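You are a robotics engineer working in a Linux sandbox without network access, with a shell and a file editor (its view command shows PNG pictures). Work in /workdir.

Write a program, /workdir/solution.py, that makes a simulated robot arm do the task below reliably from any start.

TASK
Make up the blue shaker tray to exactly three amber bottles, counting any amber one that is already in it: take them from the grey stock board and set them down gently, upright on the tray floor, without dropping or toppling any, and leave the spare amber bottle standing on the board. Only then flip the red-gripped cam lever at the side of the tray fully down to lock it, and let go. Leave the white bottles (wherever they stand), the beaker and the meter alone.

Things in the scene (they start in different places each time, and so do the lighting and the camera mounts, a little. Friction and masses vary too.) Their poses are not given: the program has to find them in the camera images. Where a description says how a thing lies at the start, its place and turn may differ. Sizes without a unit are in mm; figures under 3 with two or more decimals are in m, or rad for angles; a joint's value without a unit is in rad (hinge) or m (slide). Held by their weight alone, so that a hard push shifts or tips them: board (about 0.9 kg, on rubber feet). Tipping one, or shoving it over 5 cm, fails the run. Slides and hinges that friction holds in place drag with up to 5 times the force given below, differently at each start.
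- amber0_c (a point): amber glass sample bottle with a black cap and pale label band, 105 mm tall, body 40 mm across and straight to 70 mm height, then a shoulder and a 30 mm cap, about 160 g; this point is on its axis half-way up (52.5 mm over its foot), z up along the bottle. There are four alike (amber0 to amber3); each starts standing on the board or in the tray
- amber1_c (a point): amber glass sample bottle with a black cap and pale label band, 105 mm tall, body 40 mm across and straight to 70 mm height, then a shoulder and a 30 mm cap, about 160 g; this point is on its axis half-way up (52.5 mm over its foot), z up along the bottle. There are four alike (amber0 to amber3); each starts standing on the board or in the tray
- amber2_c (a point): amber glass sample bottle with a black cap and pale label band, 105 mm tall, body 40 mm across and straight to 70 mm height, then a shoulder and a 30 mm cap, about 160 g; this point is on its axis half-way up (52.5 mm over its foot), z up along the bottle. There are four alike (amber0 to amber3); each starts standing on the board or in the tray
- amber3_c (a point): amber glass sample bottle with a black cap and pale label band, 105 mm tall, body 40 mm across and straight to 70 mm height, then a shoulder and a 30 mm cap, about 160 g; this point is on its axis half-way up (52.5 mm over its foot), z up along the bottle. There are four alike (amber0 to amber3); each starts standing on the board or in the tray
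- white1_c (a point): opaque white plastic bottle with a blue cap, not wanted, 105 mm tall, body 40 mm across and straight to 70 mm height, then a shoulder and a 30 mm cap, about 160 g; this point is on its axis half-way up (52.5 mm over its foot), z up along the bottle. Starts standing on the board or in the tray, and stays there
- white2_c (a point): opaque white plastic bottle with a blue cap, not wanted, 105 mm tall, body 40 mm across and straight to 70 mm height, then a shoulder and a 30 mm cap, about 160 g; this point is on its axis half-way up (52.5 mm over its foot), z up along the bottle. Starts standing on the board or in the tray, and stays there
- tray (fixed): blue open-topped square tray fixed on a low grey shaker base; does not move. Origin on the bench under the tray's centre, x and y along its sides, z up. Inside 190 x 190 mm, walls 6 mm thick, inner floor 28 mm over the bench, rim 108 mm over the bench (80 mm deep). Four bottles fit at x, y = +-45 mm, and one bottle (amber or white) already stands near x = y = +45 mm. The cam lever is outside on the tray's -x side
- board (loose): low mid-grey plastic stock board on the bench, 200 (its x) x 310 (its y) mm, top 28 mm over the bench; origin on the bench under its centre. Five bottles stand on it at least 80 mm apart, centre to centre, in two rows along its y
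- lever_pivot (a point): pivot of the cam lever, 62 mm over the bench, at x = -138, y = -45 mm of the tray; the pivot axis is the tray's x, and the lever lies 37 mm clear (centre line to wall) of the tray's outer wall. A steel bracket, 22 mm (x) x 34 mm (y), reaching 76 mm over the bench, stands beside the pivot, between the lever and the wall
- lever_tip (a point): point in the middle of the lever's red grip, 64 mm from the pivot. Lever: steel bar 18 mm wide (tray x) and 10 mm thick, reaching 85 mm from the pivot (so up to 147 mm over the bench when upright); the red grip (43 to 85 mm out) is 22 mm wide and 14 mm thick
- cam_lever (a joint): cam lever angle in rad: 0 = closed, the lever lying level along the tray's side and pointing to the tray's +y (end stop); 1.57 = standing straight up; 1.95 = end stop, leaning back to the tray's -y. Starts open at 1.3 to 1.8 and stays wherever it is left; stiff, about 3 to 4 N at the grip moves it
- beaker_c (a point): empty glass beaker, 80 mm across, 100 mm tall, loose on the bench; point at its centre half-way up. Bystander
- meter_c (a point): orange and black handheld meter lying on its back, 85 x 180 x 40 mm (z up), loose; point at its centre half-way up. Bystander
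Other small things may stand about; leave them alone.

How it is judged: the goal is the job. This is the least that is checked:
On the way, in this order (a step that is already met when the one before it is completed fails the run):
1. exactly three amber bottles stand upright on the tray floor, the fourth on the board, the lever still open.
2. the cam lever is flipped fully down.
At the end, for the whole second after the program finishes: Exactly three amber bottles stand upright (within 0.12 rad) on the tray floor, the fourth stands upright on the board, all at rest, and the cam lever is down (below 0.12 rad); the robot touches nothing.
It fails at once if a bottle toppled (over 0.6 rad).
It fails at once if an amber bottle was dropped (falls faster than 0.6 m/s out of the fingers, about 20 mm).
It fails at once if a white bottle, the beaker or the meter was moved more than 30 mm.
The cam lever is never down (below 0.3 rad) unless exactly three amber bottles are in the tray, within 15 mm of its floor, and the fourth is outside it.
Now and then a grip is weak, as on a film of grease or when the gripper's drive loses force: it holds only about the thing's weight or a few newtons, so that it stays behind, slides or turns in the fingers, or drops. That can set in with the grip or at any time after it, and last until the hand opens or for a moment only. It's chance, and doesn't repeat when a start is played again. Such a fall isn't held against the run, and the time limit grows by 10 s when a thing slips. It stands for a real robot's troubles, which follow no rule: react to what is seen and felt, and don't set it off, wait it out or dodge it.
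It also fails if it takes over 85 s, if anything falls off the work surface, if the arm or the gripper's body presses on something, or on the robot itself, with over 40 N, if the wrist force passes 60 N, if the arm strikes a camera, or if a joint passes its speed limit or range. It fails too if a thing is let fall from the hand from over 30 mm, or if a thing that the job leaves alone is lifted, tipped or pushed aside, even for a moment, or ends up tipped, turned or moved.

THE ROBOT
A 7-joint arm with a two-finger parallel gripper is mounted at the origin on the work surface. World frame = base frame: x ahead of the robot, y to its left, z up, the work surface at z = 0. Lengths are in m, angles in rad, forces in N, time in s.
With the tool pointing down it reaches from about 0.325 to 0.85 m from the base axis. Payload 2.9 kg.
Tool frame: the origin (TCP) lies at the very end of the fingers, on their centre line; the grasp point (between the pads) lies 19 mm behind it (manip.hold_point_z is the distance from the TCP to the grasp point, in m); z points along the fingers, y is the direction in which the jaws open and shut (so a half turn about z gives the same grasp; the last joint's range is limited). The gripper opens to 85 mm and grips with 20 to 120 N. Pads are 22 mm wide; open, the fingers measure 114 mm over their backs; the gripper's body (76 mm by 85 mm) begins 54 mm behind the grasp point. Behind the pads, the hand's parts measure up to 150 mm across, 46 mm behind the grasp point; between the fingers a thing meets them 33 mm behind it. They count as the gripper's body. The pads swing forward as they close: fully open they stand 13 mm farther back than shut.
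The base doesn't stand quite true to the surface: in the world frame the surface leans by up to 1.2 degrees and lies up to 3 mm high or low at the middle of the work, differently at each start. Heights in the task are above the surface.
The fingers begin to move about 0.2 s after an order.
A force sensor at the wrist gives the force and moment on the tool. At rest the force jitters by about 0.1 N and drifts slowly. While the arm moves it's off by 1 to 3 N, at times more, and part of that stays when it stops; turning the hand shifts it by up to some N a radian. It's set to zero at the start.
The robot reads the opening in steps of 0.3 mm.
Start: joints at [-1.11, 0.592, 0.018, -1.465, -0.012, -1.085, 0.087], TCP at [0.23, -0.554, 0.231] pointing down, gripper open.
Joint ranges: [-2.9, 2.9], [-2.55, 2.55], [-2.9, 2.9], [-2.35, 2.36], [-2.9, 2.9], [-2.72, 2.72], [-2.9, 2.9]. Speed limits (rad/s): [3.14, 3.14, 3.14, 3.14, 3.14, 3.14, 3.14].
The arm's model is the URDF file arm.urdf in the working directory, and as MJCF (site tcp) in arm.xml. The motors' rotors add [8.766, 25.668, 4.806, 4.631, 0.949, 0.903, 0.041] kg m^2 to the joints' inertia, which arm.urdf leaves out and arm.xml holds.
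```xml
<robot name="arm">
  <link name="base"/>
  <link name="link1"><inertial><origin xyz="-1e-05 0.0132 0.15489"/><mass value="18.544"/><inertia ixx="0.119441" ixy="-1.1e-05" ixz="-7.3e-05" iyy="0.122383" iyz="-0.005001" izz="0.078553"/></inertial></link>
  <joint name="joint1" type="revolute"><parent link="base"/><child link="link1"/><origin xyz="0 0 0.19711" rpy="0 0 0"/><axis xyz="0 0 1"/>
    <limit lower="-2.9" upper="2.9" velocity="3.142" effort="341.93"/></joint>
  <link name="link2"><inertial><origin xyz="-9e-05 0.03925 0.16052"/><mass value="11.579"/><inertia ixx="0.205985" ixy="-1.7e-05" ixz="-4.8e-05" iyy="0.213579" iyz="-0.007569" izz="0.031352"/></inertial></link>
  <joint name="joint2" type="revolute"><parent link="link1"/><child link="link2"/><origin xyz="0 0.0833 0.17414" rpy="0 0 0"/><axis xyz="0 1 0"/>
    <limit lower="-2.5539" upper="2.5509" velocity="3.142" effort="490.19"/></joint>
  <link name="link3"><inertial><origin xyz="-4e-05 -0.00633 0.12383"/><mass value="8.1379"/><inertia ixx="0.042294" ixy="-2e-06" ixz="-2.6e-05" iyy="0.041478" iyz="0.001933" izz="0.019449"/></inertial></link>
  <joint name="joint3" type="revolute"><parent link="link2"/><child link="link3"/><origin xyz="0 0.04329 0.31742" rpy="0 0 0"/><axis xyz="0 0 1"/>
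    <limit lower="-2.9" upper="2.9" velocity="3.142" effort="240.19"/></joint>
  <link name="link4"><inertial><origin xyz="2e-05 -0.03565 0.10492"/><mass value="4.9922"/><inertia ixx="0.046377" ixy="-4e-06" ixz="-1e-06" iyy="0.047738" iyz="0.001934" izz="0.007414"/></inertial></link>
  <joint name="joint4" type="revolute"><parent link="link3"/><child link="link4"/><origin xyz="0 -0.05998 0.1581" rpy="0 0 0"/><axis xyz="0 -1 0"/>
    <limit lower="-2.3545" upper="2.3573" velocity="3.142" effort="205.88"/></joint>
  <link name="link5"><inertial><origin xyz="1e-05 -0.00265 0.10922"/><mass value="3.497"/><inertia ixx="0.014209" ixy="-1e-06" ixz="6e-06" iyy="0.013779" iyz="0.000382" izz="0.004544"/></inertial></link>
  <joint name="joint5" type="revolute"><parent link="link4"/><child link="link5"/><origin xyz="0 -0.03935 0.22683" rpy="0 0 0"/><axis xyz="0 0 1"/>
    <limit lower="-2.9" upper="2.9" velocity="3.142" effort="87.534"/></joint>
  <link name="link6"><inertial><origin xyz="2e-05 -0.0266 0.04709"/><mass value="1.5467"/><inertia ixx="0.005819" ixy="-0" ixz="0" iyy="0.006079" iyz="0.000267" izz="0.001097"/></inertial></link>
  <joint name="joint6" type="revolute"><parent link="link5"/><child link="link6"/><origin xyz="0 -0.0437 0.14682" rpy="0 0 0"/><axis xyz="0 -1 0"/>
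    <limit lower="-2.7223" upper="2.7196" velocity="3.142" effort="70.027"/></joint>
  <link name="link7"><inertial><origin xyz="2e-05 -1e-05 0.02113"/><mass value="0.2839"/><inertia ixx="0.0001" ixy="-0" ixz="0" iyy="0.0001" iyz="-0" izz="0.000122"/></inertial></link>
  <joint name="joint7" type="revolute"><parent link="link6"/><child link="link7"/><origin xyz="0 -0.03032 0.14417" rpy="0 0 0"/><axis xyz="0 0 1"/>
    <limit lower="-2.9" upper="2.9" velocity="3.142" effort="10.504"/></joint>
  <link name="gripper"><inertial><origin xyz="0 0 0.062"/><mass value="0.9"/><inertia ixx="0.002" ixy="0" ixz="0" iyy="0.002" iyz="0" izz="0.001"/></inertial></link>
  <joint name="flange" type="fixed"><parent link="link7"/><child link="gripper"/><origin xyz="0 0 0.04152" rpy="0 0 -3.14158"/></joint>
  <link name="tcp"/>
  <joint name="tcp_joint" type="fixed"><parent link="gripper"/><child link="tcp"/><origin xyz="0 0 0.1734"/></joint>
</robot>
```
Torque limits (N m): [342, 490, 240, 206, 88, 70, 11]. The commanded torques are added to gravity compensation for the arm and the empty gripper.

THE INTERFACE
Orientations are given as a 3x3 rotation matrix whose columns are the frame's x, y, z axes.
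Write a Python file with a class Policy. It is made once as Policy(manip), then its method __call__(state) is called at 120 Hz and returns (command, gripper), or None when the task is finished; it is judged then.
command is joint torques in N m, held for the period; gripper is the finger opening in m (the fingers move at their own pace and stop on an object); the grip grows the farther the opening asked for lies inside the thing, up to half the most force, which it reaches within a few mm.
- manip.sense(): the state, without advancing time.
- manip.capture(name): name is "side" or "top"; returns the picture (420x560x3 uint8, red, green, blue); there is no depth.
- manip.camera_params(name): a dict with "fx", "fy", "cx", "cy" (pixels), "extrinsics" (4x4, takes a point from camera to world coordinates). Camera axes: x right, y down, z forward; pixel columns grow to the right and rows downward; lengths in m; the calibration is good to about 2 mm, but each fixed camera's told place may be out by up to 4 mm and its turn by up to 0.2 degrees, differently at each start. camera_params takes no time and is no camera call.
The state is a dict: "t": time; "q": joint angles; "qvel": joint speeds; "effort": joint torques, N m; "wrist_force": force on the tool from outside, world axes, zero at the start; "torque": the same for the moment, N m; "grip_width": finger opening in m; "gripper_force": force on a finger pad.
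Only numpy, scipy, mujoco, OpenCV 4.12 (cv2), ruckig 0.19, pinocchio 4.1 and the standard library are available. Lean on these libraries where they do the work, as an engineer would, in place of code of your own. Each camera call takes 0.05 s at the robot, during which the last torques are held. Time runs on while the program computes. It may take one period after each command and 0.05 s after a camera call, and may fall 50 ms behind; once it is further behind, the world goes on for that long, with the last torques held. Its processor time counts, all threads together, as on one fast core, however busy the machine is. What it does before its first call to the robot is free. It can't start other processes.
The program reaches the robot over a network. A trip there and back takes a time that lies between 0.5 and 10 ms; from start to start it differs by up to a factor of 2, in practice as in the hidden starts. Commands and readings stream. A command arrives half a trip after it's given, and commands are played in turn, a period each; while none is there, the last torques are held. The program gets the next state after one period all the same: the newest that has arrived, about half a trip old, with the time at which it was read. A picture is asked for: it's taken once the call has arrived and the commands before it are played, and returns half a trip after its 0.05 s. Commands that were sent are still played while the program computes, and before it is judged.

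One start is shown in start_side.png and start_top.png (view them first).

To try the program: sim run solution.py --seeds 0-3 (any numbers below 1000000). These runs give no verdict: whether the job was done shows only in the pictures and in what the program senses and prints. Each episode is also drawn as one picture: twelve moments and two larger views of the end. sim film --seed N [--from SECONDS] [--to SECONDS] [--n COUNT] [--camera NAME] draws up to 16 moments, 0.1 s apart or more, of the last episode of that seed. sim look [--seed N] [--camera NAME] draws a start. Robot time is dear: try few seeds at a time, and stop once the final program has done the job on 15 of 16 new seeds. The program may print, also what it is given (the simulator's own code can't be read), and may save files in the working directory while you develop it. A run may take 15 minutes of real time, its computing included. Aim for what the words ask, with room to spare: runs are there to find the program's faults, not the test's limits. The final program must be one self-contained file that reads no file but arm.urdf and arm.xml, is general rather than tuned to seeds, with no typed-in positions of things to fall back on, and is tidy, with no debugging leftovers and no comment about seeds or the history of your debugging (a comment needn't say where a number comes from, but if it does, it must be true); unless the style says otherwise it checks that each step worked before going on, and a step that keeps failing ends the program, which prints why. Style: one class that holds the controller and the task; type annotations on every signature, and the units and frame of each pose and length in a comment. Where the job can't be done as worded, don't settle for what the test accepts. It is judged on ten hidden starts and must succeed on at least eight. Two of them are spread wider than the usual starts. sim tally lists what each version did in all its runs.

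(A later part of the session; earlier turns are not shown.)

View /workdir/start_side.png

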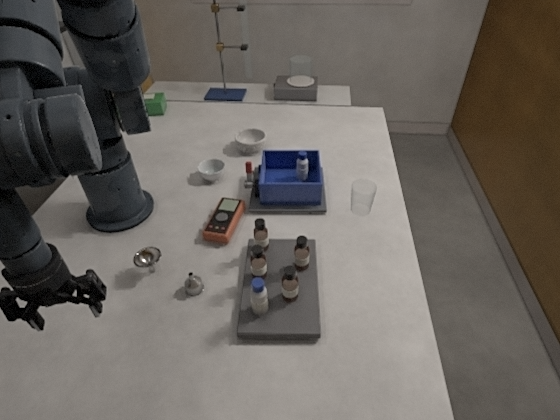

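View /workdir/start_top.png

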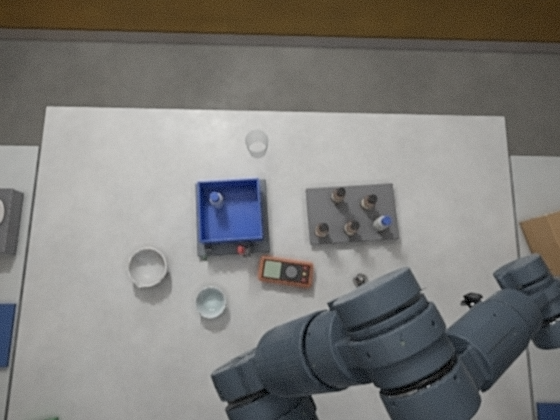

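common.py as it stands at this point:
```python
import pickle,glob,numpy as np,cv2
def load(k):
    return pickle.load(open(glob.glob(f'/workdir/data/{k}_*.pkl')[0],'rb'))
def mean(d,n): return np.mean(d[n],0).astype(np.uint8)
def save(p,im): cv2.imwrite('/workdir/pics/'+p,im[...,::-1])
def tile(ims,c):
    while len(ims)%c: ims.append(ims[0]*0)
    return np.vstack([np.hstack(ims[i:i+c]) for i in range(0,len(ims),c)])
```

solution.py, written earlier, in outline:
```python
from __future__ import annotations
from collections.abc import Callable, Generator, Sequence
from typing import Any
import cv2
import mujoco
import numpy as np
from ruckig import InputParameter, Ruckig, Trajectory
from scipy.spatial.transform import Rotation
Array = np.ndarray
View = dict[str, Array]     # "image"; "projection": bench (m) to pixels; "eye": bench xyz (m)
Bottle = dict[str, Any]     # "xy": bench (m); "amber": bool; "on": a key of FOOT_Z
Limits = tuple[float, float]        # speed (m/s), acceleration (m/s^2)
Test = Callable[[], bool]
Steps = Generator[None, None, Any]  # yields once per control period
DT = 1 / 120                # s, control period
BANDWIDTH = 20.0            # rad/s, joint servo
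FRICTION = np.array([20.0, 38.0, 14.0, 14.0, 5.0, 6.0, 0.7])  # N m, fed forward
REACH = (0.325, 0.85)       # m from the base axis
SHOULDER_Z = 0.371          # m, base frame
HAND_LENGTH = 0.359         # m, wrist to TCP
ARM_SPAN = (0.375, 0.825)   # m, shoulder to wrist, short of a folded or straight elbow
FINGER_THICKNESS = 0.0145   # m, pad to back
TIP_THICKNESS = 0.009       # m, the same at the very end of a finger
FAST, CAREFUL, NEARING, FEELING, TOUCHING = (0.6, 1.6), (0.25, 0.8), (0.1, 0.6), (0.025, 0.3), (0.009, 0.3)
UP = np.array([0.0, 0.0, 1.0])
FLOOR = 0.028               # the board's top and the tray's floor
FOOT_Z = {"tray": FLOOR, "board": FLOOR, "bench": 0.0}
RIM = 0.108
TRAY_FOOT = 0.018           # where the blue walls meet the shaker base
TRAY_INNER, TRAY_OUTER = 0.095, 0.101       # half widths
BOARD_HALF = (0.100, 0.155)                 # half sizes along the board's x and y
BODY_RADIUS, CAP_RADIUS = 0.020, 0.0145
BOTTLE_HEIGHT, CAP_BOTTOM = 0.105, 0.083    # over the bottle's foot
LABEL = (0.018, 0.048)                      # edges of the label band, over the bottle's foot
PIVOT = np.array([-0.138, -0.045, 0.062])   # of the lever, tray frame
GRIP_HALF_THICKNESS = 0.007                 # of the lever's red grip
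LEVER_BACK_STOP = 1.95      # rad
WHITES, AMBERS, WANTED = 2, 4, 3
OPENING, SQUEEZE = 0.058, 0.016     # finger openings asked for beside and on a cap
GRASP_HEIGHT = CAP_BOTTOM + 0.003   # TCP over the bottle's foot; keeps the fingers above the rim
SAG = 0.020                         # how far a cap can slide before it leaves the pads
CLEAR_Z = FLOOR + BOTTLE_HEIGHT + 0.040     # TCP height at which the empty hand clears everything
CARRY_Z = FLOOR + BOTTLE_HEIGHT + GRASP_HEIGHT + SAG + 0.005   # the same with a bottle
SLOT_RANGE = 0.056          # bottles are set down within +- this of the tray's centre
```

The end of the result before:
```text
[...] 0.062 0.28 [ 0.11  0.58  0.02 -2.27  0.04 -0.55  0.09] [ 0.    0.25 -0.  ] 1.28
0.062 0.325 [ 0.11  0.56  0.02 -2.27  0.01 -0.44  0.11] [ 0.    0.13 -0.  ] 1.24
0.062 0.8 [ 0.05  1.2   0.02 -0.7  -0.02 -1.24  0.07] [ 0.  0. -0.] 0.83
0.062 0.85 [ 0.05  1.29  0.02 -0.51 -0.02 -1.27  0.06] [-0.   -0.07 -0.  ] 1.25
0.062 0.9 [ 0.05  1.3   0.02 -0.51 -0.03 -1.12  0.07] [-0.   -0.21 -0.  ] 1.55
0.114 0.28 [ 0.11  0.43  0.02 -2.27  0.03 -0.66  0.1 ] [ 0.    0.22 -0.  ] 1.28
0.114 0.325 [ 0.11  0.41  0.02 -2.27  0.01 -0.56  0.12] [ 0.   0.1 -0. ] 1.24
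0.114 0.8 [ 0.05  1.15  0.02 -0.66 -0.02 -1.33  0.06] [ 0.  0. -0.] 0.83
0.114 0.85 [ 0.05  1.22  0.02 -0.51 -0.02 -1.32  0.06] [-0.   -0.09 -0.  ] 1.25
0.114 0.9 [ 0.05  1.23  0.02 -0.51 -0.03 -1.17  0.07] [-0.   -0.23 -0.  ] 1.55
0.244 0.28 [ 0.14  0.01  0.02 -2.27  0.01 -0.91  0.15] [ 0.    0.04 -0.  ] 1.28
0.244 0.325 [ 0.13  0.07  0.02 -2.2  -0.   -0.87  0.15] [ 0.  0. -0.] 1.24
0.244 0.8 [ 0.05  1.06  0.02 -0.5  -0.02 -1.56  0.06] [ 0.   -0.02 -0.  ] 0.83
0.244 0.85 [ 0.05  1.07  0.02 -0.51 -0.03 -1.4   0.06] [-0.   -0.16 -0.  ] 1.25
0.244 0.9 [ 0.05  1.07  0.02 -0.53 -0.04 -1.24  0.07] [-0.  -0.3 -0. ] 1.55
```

```bash
cd /workdir; cat > fault.txt <<'E'

_Logged = Policy
class Policy(_Logged):
    t0 = None; tf = None
    def __call__(self, s):
        out = super().__call__(s)
        if out is None: return None
        if self.t0 is None and self.opening == SQUEEZE: self.t0 = s['t']
        if self.t0 is not None and self.tf is None:
            d = np.abs(self.hand[:2] - self.tray[:2]).max()
            if WHEN: self.tf = s['t']; print('fault at', s['t'], self.hand * 1e3)
        if self.tf is not None and s['t'] < self.tf + 0.35: return out[0], 0.033
        return out
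E
cat > gof.sh <<'E'
cd /workdir; cat solution.py wrap.txt > f$1.py; sed "s/WHEN/$2/" fault.txt >> f$1.py; sim run f$1.py --seeds $1
E
bash gof.sh 9 "s['t']>self.t0+0.25"; bash gof.sh 10 "s['t']>self.t0+0.7"; bash gof.sh 11 "d<0.22 and self.hand[2]>.24"; bash gof.sh 12 "d<0.07 and self.hand[2]>.24"
```

```text
seed 9: ran (41.98 s, 0.8 s of it while the program computed)
  peaks (forces smoothed over 0.04 s; joint_speed as a share of its limit): {'wrist_N': 33.74, 'joint_speed': 0.54}
  printed:
    ([0.76, 0.77, 0.73, 0.67, 0.55, 0.51], 0.25, 0.23, np.float32(0.14), np.float32(0.6))
    t 0.1 Atr Wbo Wbo Abo Abo Abo
    fault at 4.1917 [  516.7    43.    114.  -2632.7]
    A bottle was missed or slipped; looking again.
    ([0.76, 0.77, 0.73, 0.66, 0.51], [(0.57, 'board', array([521.,  46.])), (0.3, 'bench', array([ 444., -154.])), (0.29, 'bench', array([ 618., -133.]))], np.float32(0.13), np.float32(0.6))
    t 8.3 Atr[-0.1  0.3] Wbo[ 0.3 -0.1] Wbo[-0.5 -0.1] Abo[-0.1  0.1] Abo[-0.1  0.1] Abo[ 12.8 -64.6]
    ([0.81, 0.77, 0.72, 0.76, 0.72, 0.51], [(0.26, 'tray', array([ 560., -267.])), (0.23, 'tray', array([ 488., -271.])), (0.22, 'board', array([518.,  67.]))], np.float32(0.11), np.float32(0.6))
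    t 31.4 Atr[2.  0.2] Atr[-0.4  2.1] Atr[1.2 1.8] Wbo[-0.  -0.3] Wbo[-0.3 -1.1] Abo[ 0.6 -1.3]
    lever True z 67.1
    Done: three amber bottles stand in the tray and the lever is down.
    log /workdir/logs/15267.pkl
seed 9 drawn, picture: /workdir/pics/film_32_9.png
1 run
seed 10: ran (34.05 s, 1.23 s of it while the program computed)
  peaks (forces smoothed over 0.04 s; joint_speed as a share of its limit): {'wrist_N': 5.88, 'joint_speed': 0.33}
  printed:
    ([0.66, 0.75, 0.74, 0.67, 0.61, 0.61], 0.2, 0.21, np.float32(0.16), np.float32(0.65))
    t 0.1 Atr Wbo Wbo Abo Abo Abo
    fault at 4.5667 [  589.2   -43.3   149.4 -2741. ]
    A bottle was missed or slipped; looking again.
    ([0.66, 0.75, 0.74, 0.63, 0.63], [(0.52, 'board', array([645., -14.])), (0.49, 'board', array([690.,  15.])), (0.27, 'bench', array([466., 167.]))], np.float32(0.16), np.float32(0.63))
    t 9.2 Atr[0.2 0.5] Wbo[-0.9 -0.4] Wbo[-0.6  0.1] Abo[-0.7 -2.5] Abo[ 0.9 -0.2] Abo[-50.8  35. ]
    A bottle was missed or slipped; looking again.
    ([0.66, 0.75, 0.74, 0.63, 0.63], [(0.5, 'board', array([645., -14.])), (0.46, 'board', array([687.,  14.])), (0.27, 'bench', array([466., 167.]))], np.float32(0.16), np.float32(0.62))
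    t 16.8 Atr[ 0.7 -0.7] Wbo[0.1 0.1] Wbo[0.1 0.1] Abo[-0.5  0.3] Abo[0.5 2.7] Abo[-51.3  34.5]
    A bottle was missed or slipped; looking again.
    ([0.66, 0.75, 0.74, 0.63, 0.63], [(0.52, 'board', array([645., -14.])), (0.49, 'board', array([690.,  15.])), (0.28, 'bench', array([466., 167.]))], np.float32(0.16), np.float32(0.64))
    t 24.5 Atr[-0.5  0.1] Wbo[0.1 0.3] Wbo[ 0.1 -0.3] Abo[-0.2  0.3] Abo[0.1 0.1] Abo[-51.7  31.6]
    A bottle was missed or slipped; looking again.
    ([0.66, 0.75, 0.74, 0.64, 0.62], [(0.5, 'board', array([645., -14.])), (0.5, 'board', array([690.,  15.])), (0.27, 'bench', array([467., 164.]))], np.float32(0.16), np.float32(0.63))
    t 32.2 Atr[0.3 0.2] Wbo[0.1 0.3] Wbo[ 0.1 -0. ] Abo[ 0.1 -2.5] Abo[ 0.1 -0. ] Abo[-53.   31.5]
    Stopped: the tray could not be made up to three amber bottles; the lever is left open
    log /workdir/logs/16561.pkl
seed 10 drawn, picture: /workdir/pics/film_33_10.png
1 run
seed 11: ran (34.18 s, 1.15 s of it while the program computed)
  peaks (forces smoothed over 0.04 s; joint_speed as a share of its limit): {'wrist_N': 5.82, 'joint_speed': 0.55}
  printed:
    ([0.71, 0.83, 0.8, 0.75, 0.74, 0.66], 0.3, 0.24, np.float32(0.13), np.float32(0.66))
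    t 0.1 Atr Wbo Wbo Abo Abo Abo
    fault at 5.3917 [  518.5  -123.2   244.  -3209.6]
    A bottle was missed or slipped; looking again.
    ([0.71, 0.83, 0.81, 0.74, 0.68], [(0.66, 'bench', array([ 524., -104.])), (0.56, 'bench', array([525., -61.])), (0.53, 'bench', array([482.,  90.]))], np.float32(0.13), np.float32(0.64))
    t 9.8 Atr[-0.3 -1.4] Wbo[-0.4  1.6] Wbo[-0.6  1.9] Abo[-0.1  0. ] Abo[ 0.4 -0.3] Abe[ 69.2 156.6]
    A bottle was missed or slipped; looking again.
    ([0.71, 0.83, 0.81, 0.74, 0.68], [(0.66, 'bench', array([ 524., -104.])), (0.56, 'bench', array([525., -61.])), (0.53, 'bench', array([482.,  90.]))], np.float32(0.13), np.float32(0.64))
    t 17.4 Atr[0.2 0.6] Wbo[ 0.2 -0.2] Wbo[ 0.4 -0. ] Abo[ 0.4 -0.2] Abo[0.2 0.2] Abe[ 69.7 156.1]
    A bottle was missed or slipped; looking again.
    ([0.71, 0.83, 0.81, 0.74, 0.68], [(0.66, 'bench', array([ 524., -104.])), (0.57, 'bench', array([525., -61.])), (0.53, 'bench', array([482.,  90.]))], np.float32(0.12), np.float32(0.65))
    t 24.9 Atr[ 0.1 -0.7] Wbo[-0.5  0.2] Wbo[-0.3 -0. ] Abo[-1.7  3. ] Abo[-0.1  0.2] Abe[ 68.9 158.3]
    A bottle was missed or slipped; looking again.
    ([0.71, 0.83, 0.81, 0.74, 0.68], [(0.66, 'bench', array([ 524., -104.])), (0.57, 'bench', array([525., -61.])), (0.53, 'bench', array([482.,  90.]))], np.float32(0.12), np.float32(0.66))
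    t 32.4 Atr[-0.3 -0.1] Wbo[-0.  -0.2] Wbo[-0.  -0.2] Abo[-0.   0.4] Abo[-0.  -0.2] Abe[ 70.9 153. ]
    Stopped: the tray could not be made up to three amber bottles; the lever is left open
    log /workdir/logs/17965.pkl
seed 11 drawn, picture: /workdir/pics/film_34_11.png
1 run
seed 12: ran (35.81 s, 0.81 s of it while the program computed)
  peaks (forces smoothed over 0.04 s; joint_speed as a share of its limit): {'wrist_N': 30.68, 'joint_speed': 0.37}
  printed:
    ([0.77, 0.83, 0.81, 0.71, 0.7, 0.67], 0.29, 0.27, np.float32(0.06), np.float32(0.57))
    t 0.1 Atr Wbo Wbo Abo Abo Abo
    fault at 7.075 [ 539.1  -70.7  244.  -799.9]
    A bottle was missed or slipped; looking again.
    ([0.78, 0.83, 0.8, 0.74, 0.7], [(0.71, 'tray', array([ 539., -134.])), (0.62, 'tray', array([ 534., -176.])), (0.32, 'bench', array([ 450., -140.]))], np.float32(0.07), np.float32(0.58))
    t 11.6 Atr[ 3.6 -3.3] Wbo[ 0.  -0.2] Wbo[-0.2  0.4] Abo[ 0.2 -0. ] Abo[-0.4  0.8] Atr[-37.2  52.5]
    ([0.84, 0.78, 0.72, 0.83, 0.8, 0.72], [(0.62, 'tray', array([ 534., -176.])), (0.31, 'tray', array([ 626., -140.])), (0.3, 'tray', array([ 620., -191.]))], np.float32(0.09), np.float32(0.57))
    t 25.2 Atr[ 3.  -0.5] Atr[-0.4  0.8] Atr[-0.1  0.4] Wbo[-0.3 -0.4] Wbo[-0.4 -0.3] Abo[-1.   2.1]
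    lever True z 70.3
    Done: three amber bottles stand in the tray and the lever is down.
    log /workdir/logs/19432.pkl
seed 12 drawn, picture: /workdir/pics/film_35_12.png
1 run
```

```bash
cd /workdir; python -c "
from common import *
o=[]
for k in (16561,17965,19432):
    P=pickle.load(open(f'logs/{k}.pkl','rb'))['pics']
    z=lambda im:cv2.resize(im,None,fx=3,fy=3,interpolation=cv2.INTER_CUBIC)
    o.append(np.hstack([z(P[4][1][110:320,130:430]),z(P[6][1][120:330,180:400])]))
save('t.png',np.vstack(o))"; sim film --seed 10 --from 4.6 --to 6.1 --n 16;  sim film --seed 11 --from 5.5 --to 7 --n 16
```

View /workdir/pics/t.png

```text
picture: /workdir/pics/part_0_10.png
picture: /workdir/pics/part_1_11.png
```

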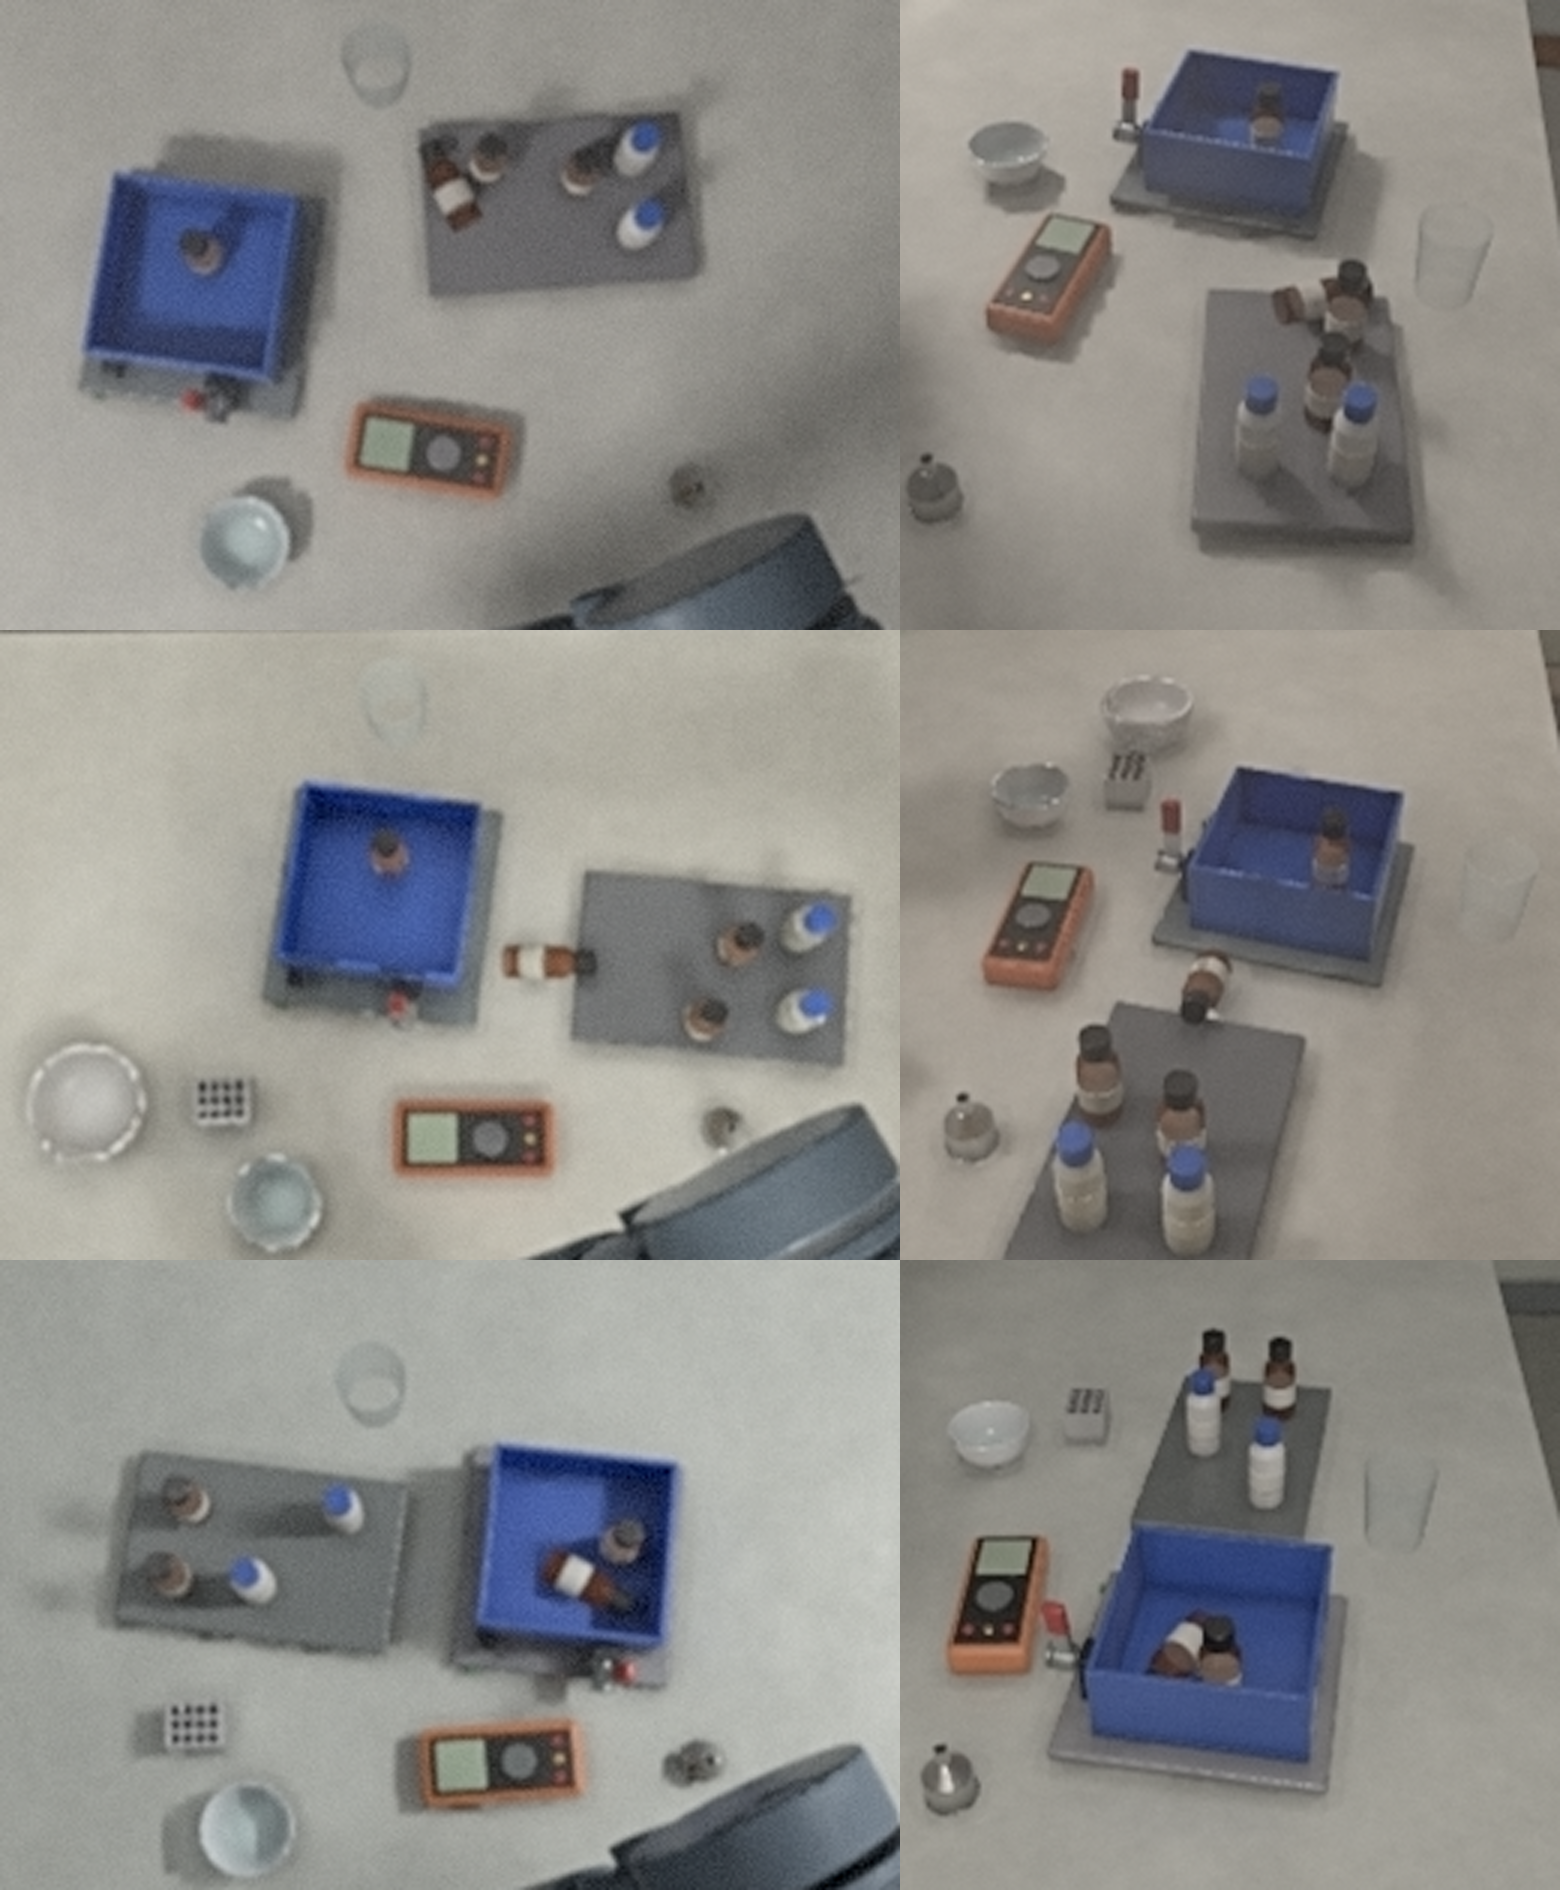

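```bash
cd /workdir; cat > lying.py <<'E'
from common import *
import solution as S,p1
np.set_printoptions(precision=2,suppress=True,linewidth=200)
class M:
    def __init__(s,d,pics): s.d=d;s.p=list(pics)
    def capture(s,n): return s.p.pop(0)[1]
    def camera_params(s,n): return s.d[n+'_p']
def scenes():
    for k in range(24):
        d=load(k);p=S.Policy(M(d,[(0,x) for x in d['top'][:2]+d['side'][:2]]));p.bench=p1.bench(d['state']);p._look();p._find_fixtures();yield ('d',k,0),p
    for f in sorted(glob.glob('logs/*.pkl')):
        L=pickle.load(open(f,'rb'));p=S.Policy(M(L,L['pics']));p.bench=L['bench'];p._look();p._find_fixtures()
        for i in range(1,len(L['pics'])//4): p._look();yield ('l',int(f[5:-4]),i),p
def feats(p,xy,on):
    f=S.FOOT_Z[on];xy=p._climb(lambda g:p._outline_score('top',g,f)+p._outline_score('side',g+p.parallax,f),xy,(.002,.002))[None]
    cap=np.median(p._on_bottle('top',xy,f,p._arc(.007,.105,np.arange(0,360,45)))[0],0)
    sc=np.median(p._on_bottle('side',xy+p.parallax,f,p._arc(.0145,.093,[-30,-15,0,15,30]))[0],0)
    ring=p._on_bottle('top',xy,f,np.vstack([p._arc(r,.02,np.arange(0,360,10)) for r in (.045,.055,.065)]))[0]
    return np.r_[cap,sc,p._outline_score('top',xy,f),p._outline_score('side',xy+p.parallax,f),np.sort(ring[:,1])[-3]]
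if __name__=='__main__':
  T=[]
  for key,p in scenes():
    bad=key[1] in (16561,17965,19432)
    if bad and key[2]>2: continue
    C=sorted(p._candidates('tray')+p._candidates('board')+(p._candidates('bench') if bad else []),key=lambda e:-e[0])
    for s,xy,on in C[:8 if bad else 6]:
        F=feats(p,xy,on)
        if F[2]>.15: continue
        if bad: print(key,on,(xy*1e3).round(),round(s,2),F)
        else: T.append(F)
  print(len(T));print(np.percentile(T,[0,2,50,98,100],axis=0))
E
python lying.py
```

```text
('l', 16561, 1) tray [584. 269.] 0.66 [ 0.44 -0.01  0.09  0.36  0.01  0.03  0.27  0.14 -0.09]
('l', 16561, 1) board [702. -45.] 0.63 [ 0.38  0.    0.    0.36  0.01 -0.01  0.22  0.23  0.11]
('l', 16561, 1) board [ 688. -151.] 0.63 [ 0.36  0.    0.01  0.35  0.01 -0.01  0.21  0.2   0.  ]
('l', 16561, 1) board [645. -14.] 0.52 [ 1.06  0.02 -0.02  0.98 -0.    0.01  0.26  0.07  0.11]
('l', 16561, 1) board [690.  15.] 0.49 [ 0.4   0.01 -0.01  0.78  0.    0.    0.22  0.06  0.11]
('l', 16561, 1) bench [466. 167.] 0.27 [ 0.46 -0.03  0.09  0.56 -0.03  0.16  0.15  0.08  0.01]
('l', 16561, 2) tray [584. 269.] 0.66 [ 0.43 -0.01  0.09  0.37  0.01  0.03  0.27  0.14 -0.08]
('l', 16561, 2) board [ 688. -151.] 0.63 [ 0.37  0.    0.01  0.36  0.01 -0.    0.21  0.2   0.01]
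('l', 16561, 2) board [702. -45.] 0.63 [ 0.38  0.    0.01  0.36  0.01 -0.01  0.22  0.23  0.12]
('l', 16561, 2) board [645. -14.] 0.5 [ 1.05  0.02 -0.02  1.   -0.    0.01  0.26  0.07  0.11]
('l', 16561, 2) board [687.  14.] 0.46 [ 0.37  0.01 -0.    0.78 -0.    0.    0.23  0.06  0.11]
('l', 16561, 2) bench [466. 167.] 0.27 [ 0.47 -0.03  0.1   0.56 -0.03  0.16  0.16  0.07  0.01]
('l', 17965, 1) board [ 455. -263.] 0.74 [ 0.37  0.01 -0.    0.39  0.02 -0.02  0.22  0.33 -0.  ]
('l', 17965, 1) tray [641.  88.] 0.71 [ 0.37  0.    0.06  0.31  0.03  0.03  0.28  0.19 -0.09]
('l', 17965, 1) board [ 535. -299.] 0.68 [ 0.38  0.01 -0.    0.36  0.01 -0.01  0.21  0.25 -0.  ]
('l', 17965, 1) bench [ 524. -104.] 0.66 [ 0.55  0.15 -0.15  1.    0.02  0.    0.24  0.18  0.13]
('l', 17965, 1) bench [525. -61.] 0.56 [ 1.08  0.01 -0.02  0.71 -0.03  0.08  0.21  0.12  0.18]
('l', 17965, 1) bench [482.  90.] 0.53 [ 0.42 -0.02  0.08  0.9  -0.02  0.07  0.18  0.17  0.  ]
('l', 17965, 2) board [ 455. -263.] 0.74 [ 0.37  0.01 -0.    0.39  0.03 -0.02  0.22  0.32 -0.  ]
('l', 17965, 2) tray [641.  88.] 0.71 [ 0.37 -0.    0.07  0.31  0.03  0.03  0.28  0.2  -0.1 ]
('l', 17965, 2) board [ 535. -299.] 0.68 [ 0.39  0.01 -0.    0.36  0.02 -0.01  0.21  0.25 -0.  ]
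('l', 17965, 2) bench [ 524. -104.] 0.66 [ 0.56  0.15 -0.15  1.    0.02 -0.    0.24  0.18  0.13]
('l', 17965, 2) bench [525. -61.] 0.56 [ 1.07  0.01 -0.02  0.7  -0.03  0.07  0.22  0.12  0.18]
('l', 17965, 2) bench [482.  90.] 0.53 [ 0.44 -0.03  0.07  0.91 -0.01  0.05  0.18  0.17  0.  ]
('l', 19432, 1) tray [ 578. -192.] 0.78 [0.5  0.01 0.03 0.18 0.02 0.   0.24 0.34 0.18]
('l', 19432, 1) board [620. 292.] 0.74 [ 0.52  0.01  0.    0.3   0.02 -0.03  0.18  0.39  0.02]
('l', 19432, 1) tray [ 539. -134.] 0.71 [ 1.19  0.03 -0.    0.49 -0.13  0.49  0.36  0.14  0.11]
('l', 19432, 1) board [535. 309.] 0.7 [ 0.49  0.01 -0.    0.26  0.03 -0.03  0.17  0.35  0.  ]
('l', 19432, 1) bench [ 450. -140.] 0.32 [ 0.32 -0.    0.03  1.01  0.01 -0.    0.13  0.21  0.26]
('l', 19432, 2) tray [627. -98.] 0.84 [0.42 0.01 0.05 0.2  0.02 0.03 0.28 0.38 0.02]
('l', 19432, 2) tray [ 578. -192.] 0.78 [0.5  0.01 0.03 0.2  0.02 0.   0.25 0.34 0.18]
('l', 19432, 2) board [620. 292.] 0.72 [ 0.53  0.01  0.    0.29  0.02 -0.03  0.17  0.38 -0.  ]
('l', 19432, 2) tray [ 539. -134.] 0.72 [ 1.21  0.02 -0.    0.48 -0.13  0.49  0.36  0.13  0.12]
('l', 19432, 2) bench [ 450. -140.] 0.33 [ 0.28 -0.    0.04  0.96 -0.    0.02  0.15  0.19  0.24]
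164
[[ 0.26 -0.02 -0.02  0.02 -0.01 -0.05  0.09  0.14 -0.16]
 [ 0.28 -0.01 -0.02  0.04 -0.01 -0.04  0.13  0.15 -0.08]
 [ 0.38  0.    0.01  0.24  0.02 -0.01  0.23  0.29  0.  ]
 [ 0.56  0.02  0.07  0.41  0.04  0.07  0.29  0.38  0.06]
 [ 0.59  0.02  0.09  0.44  0.05  0.11  0.3   0.42  0.07]]
```

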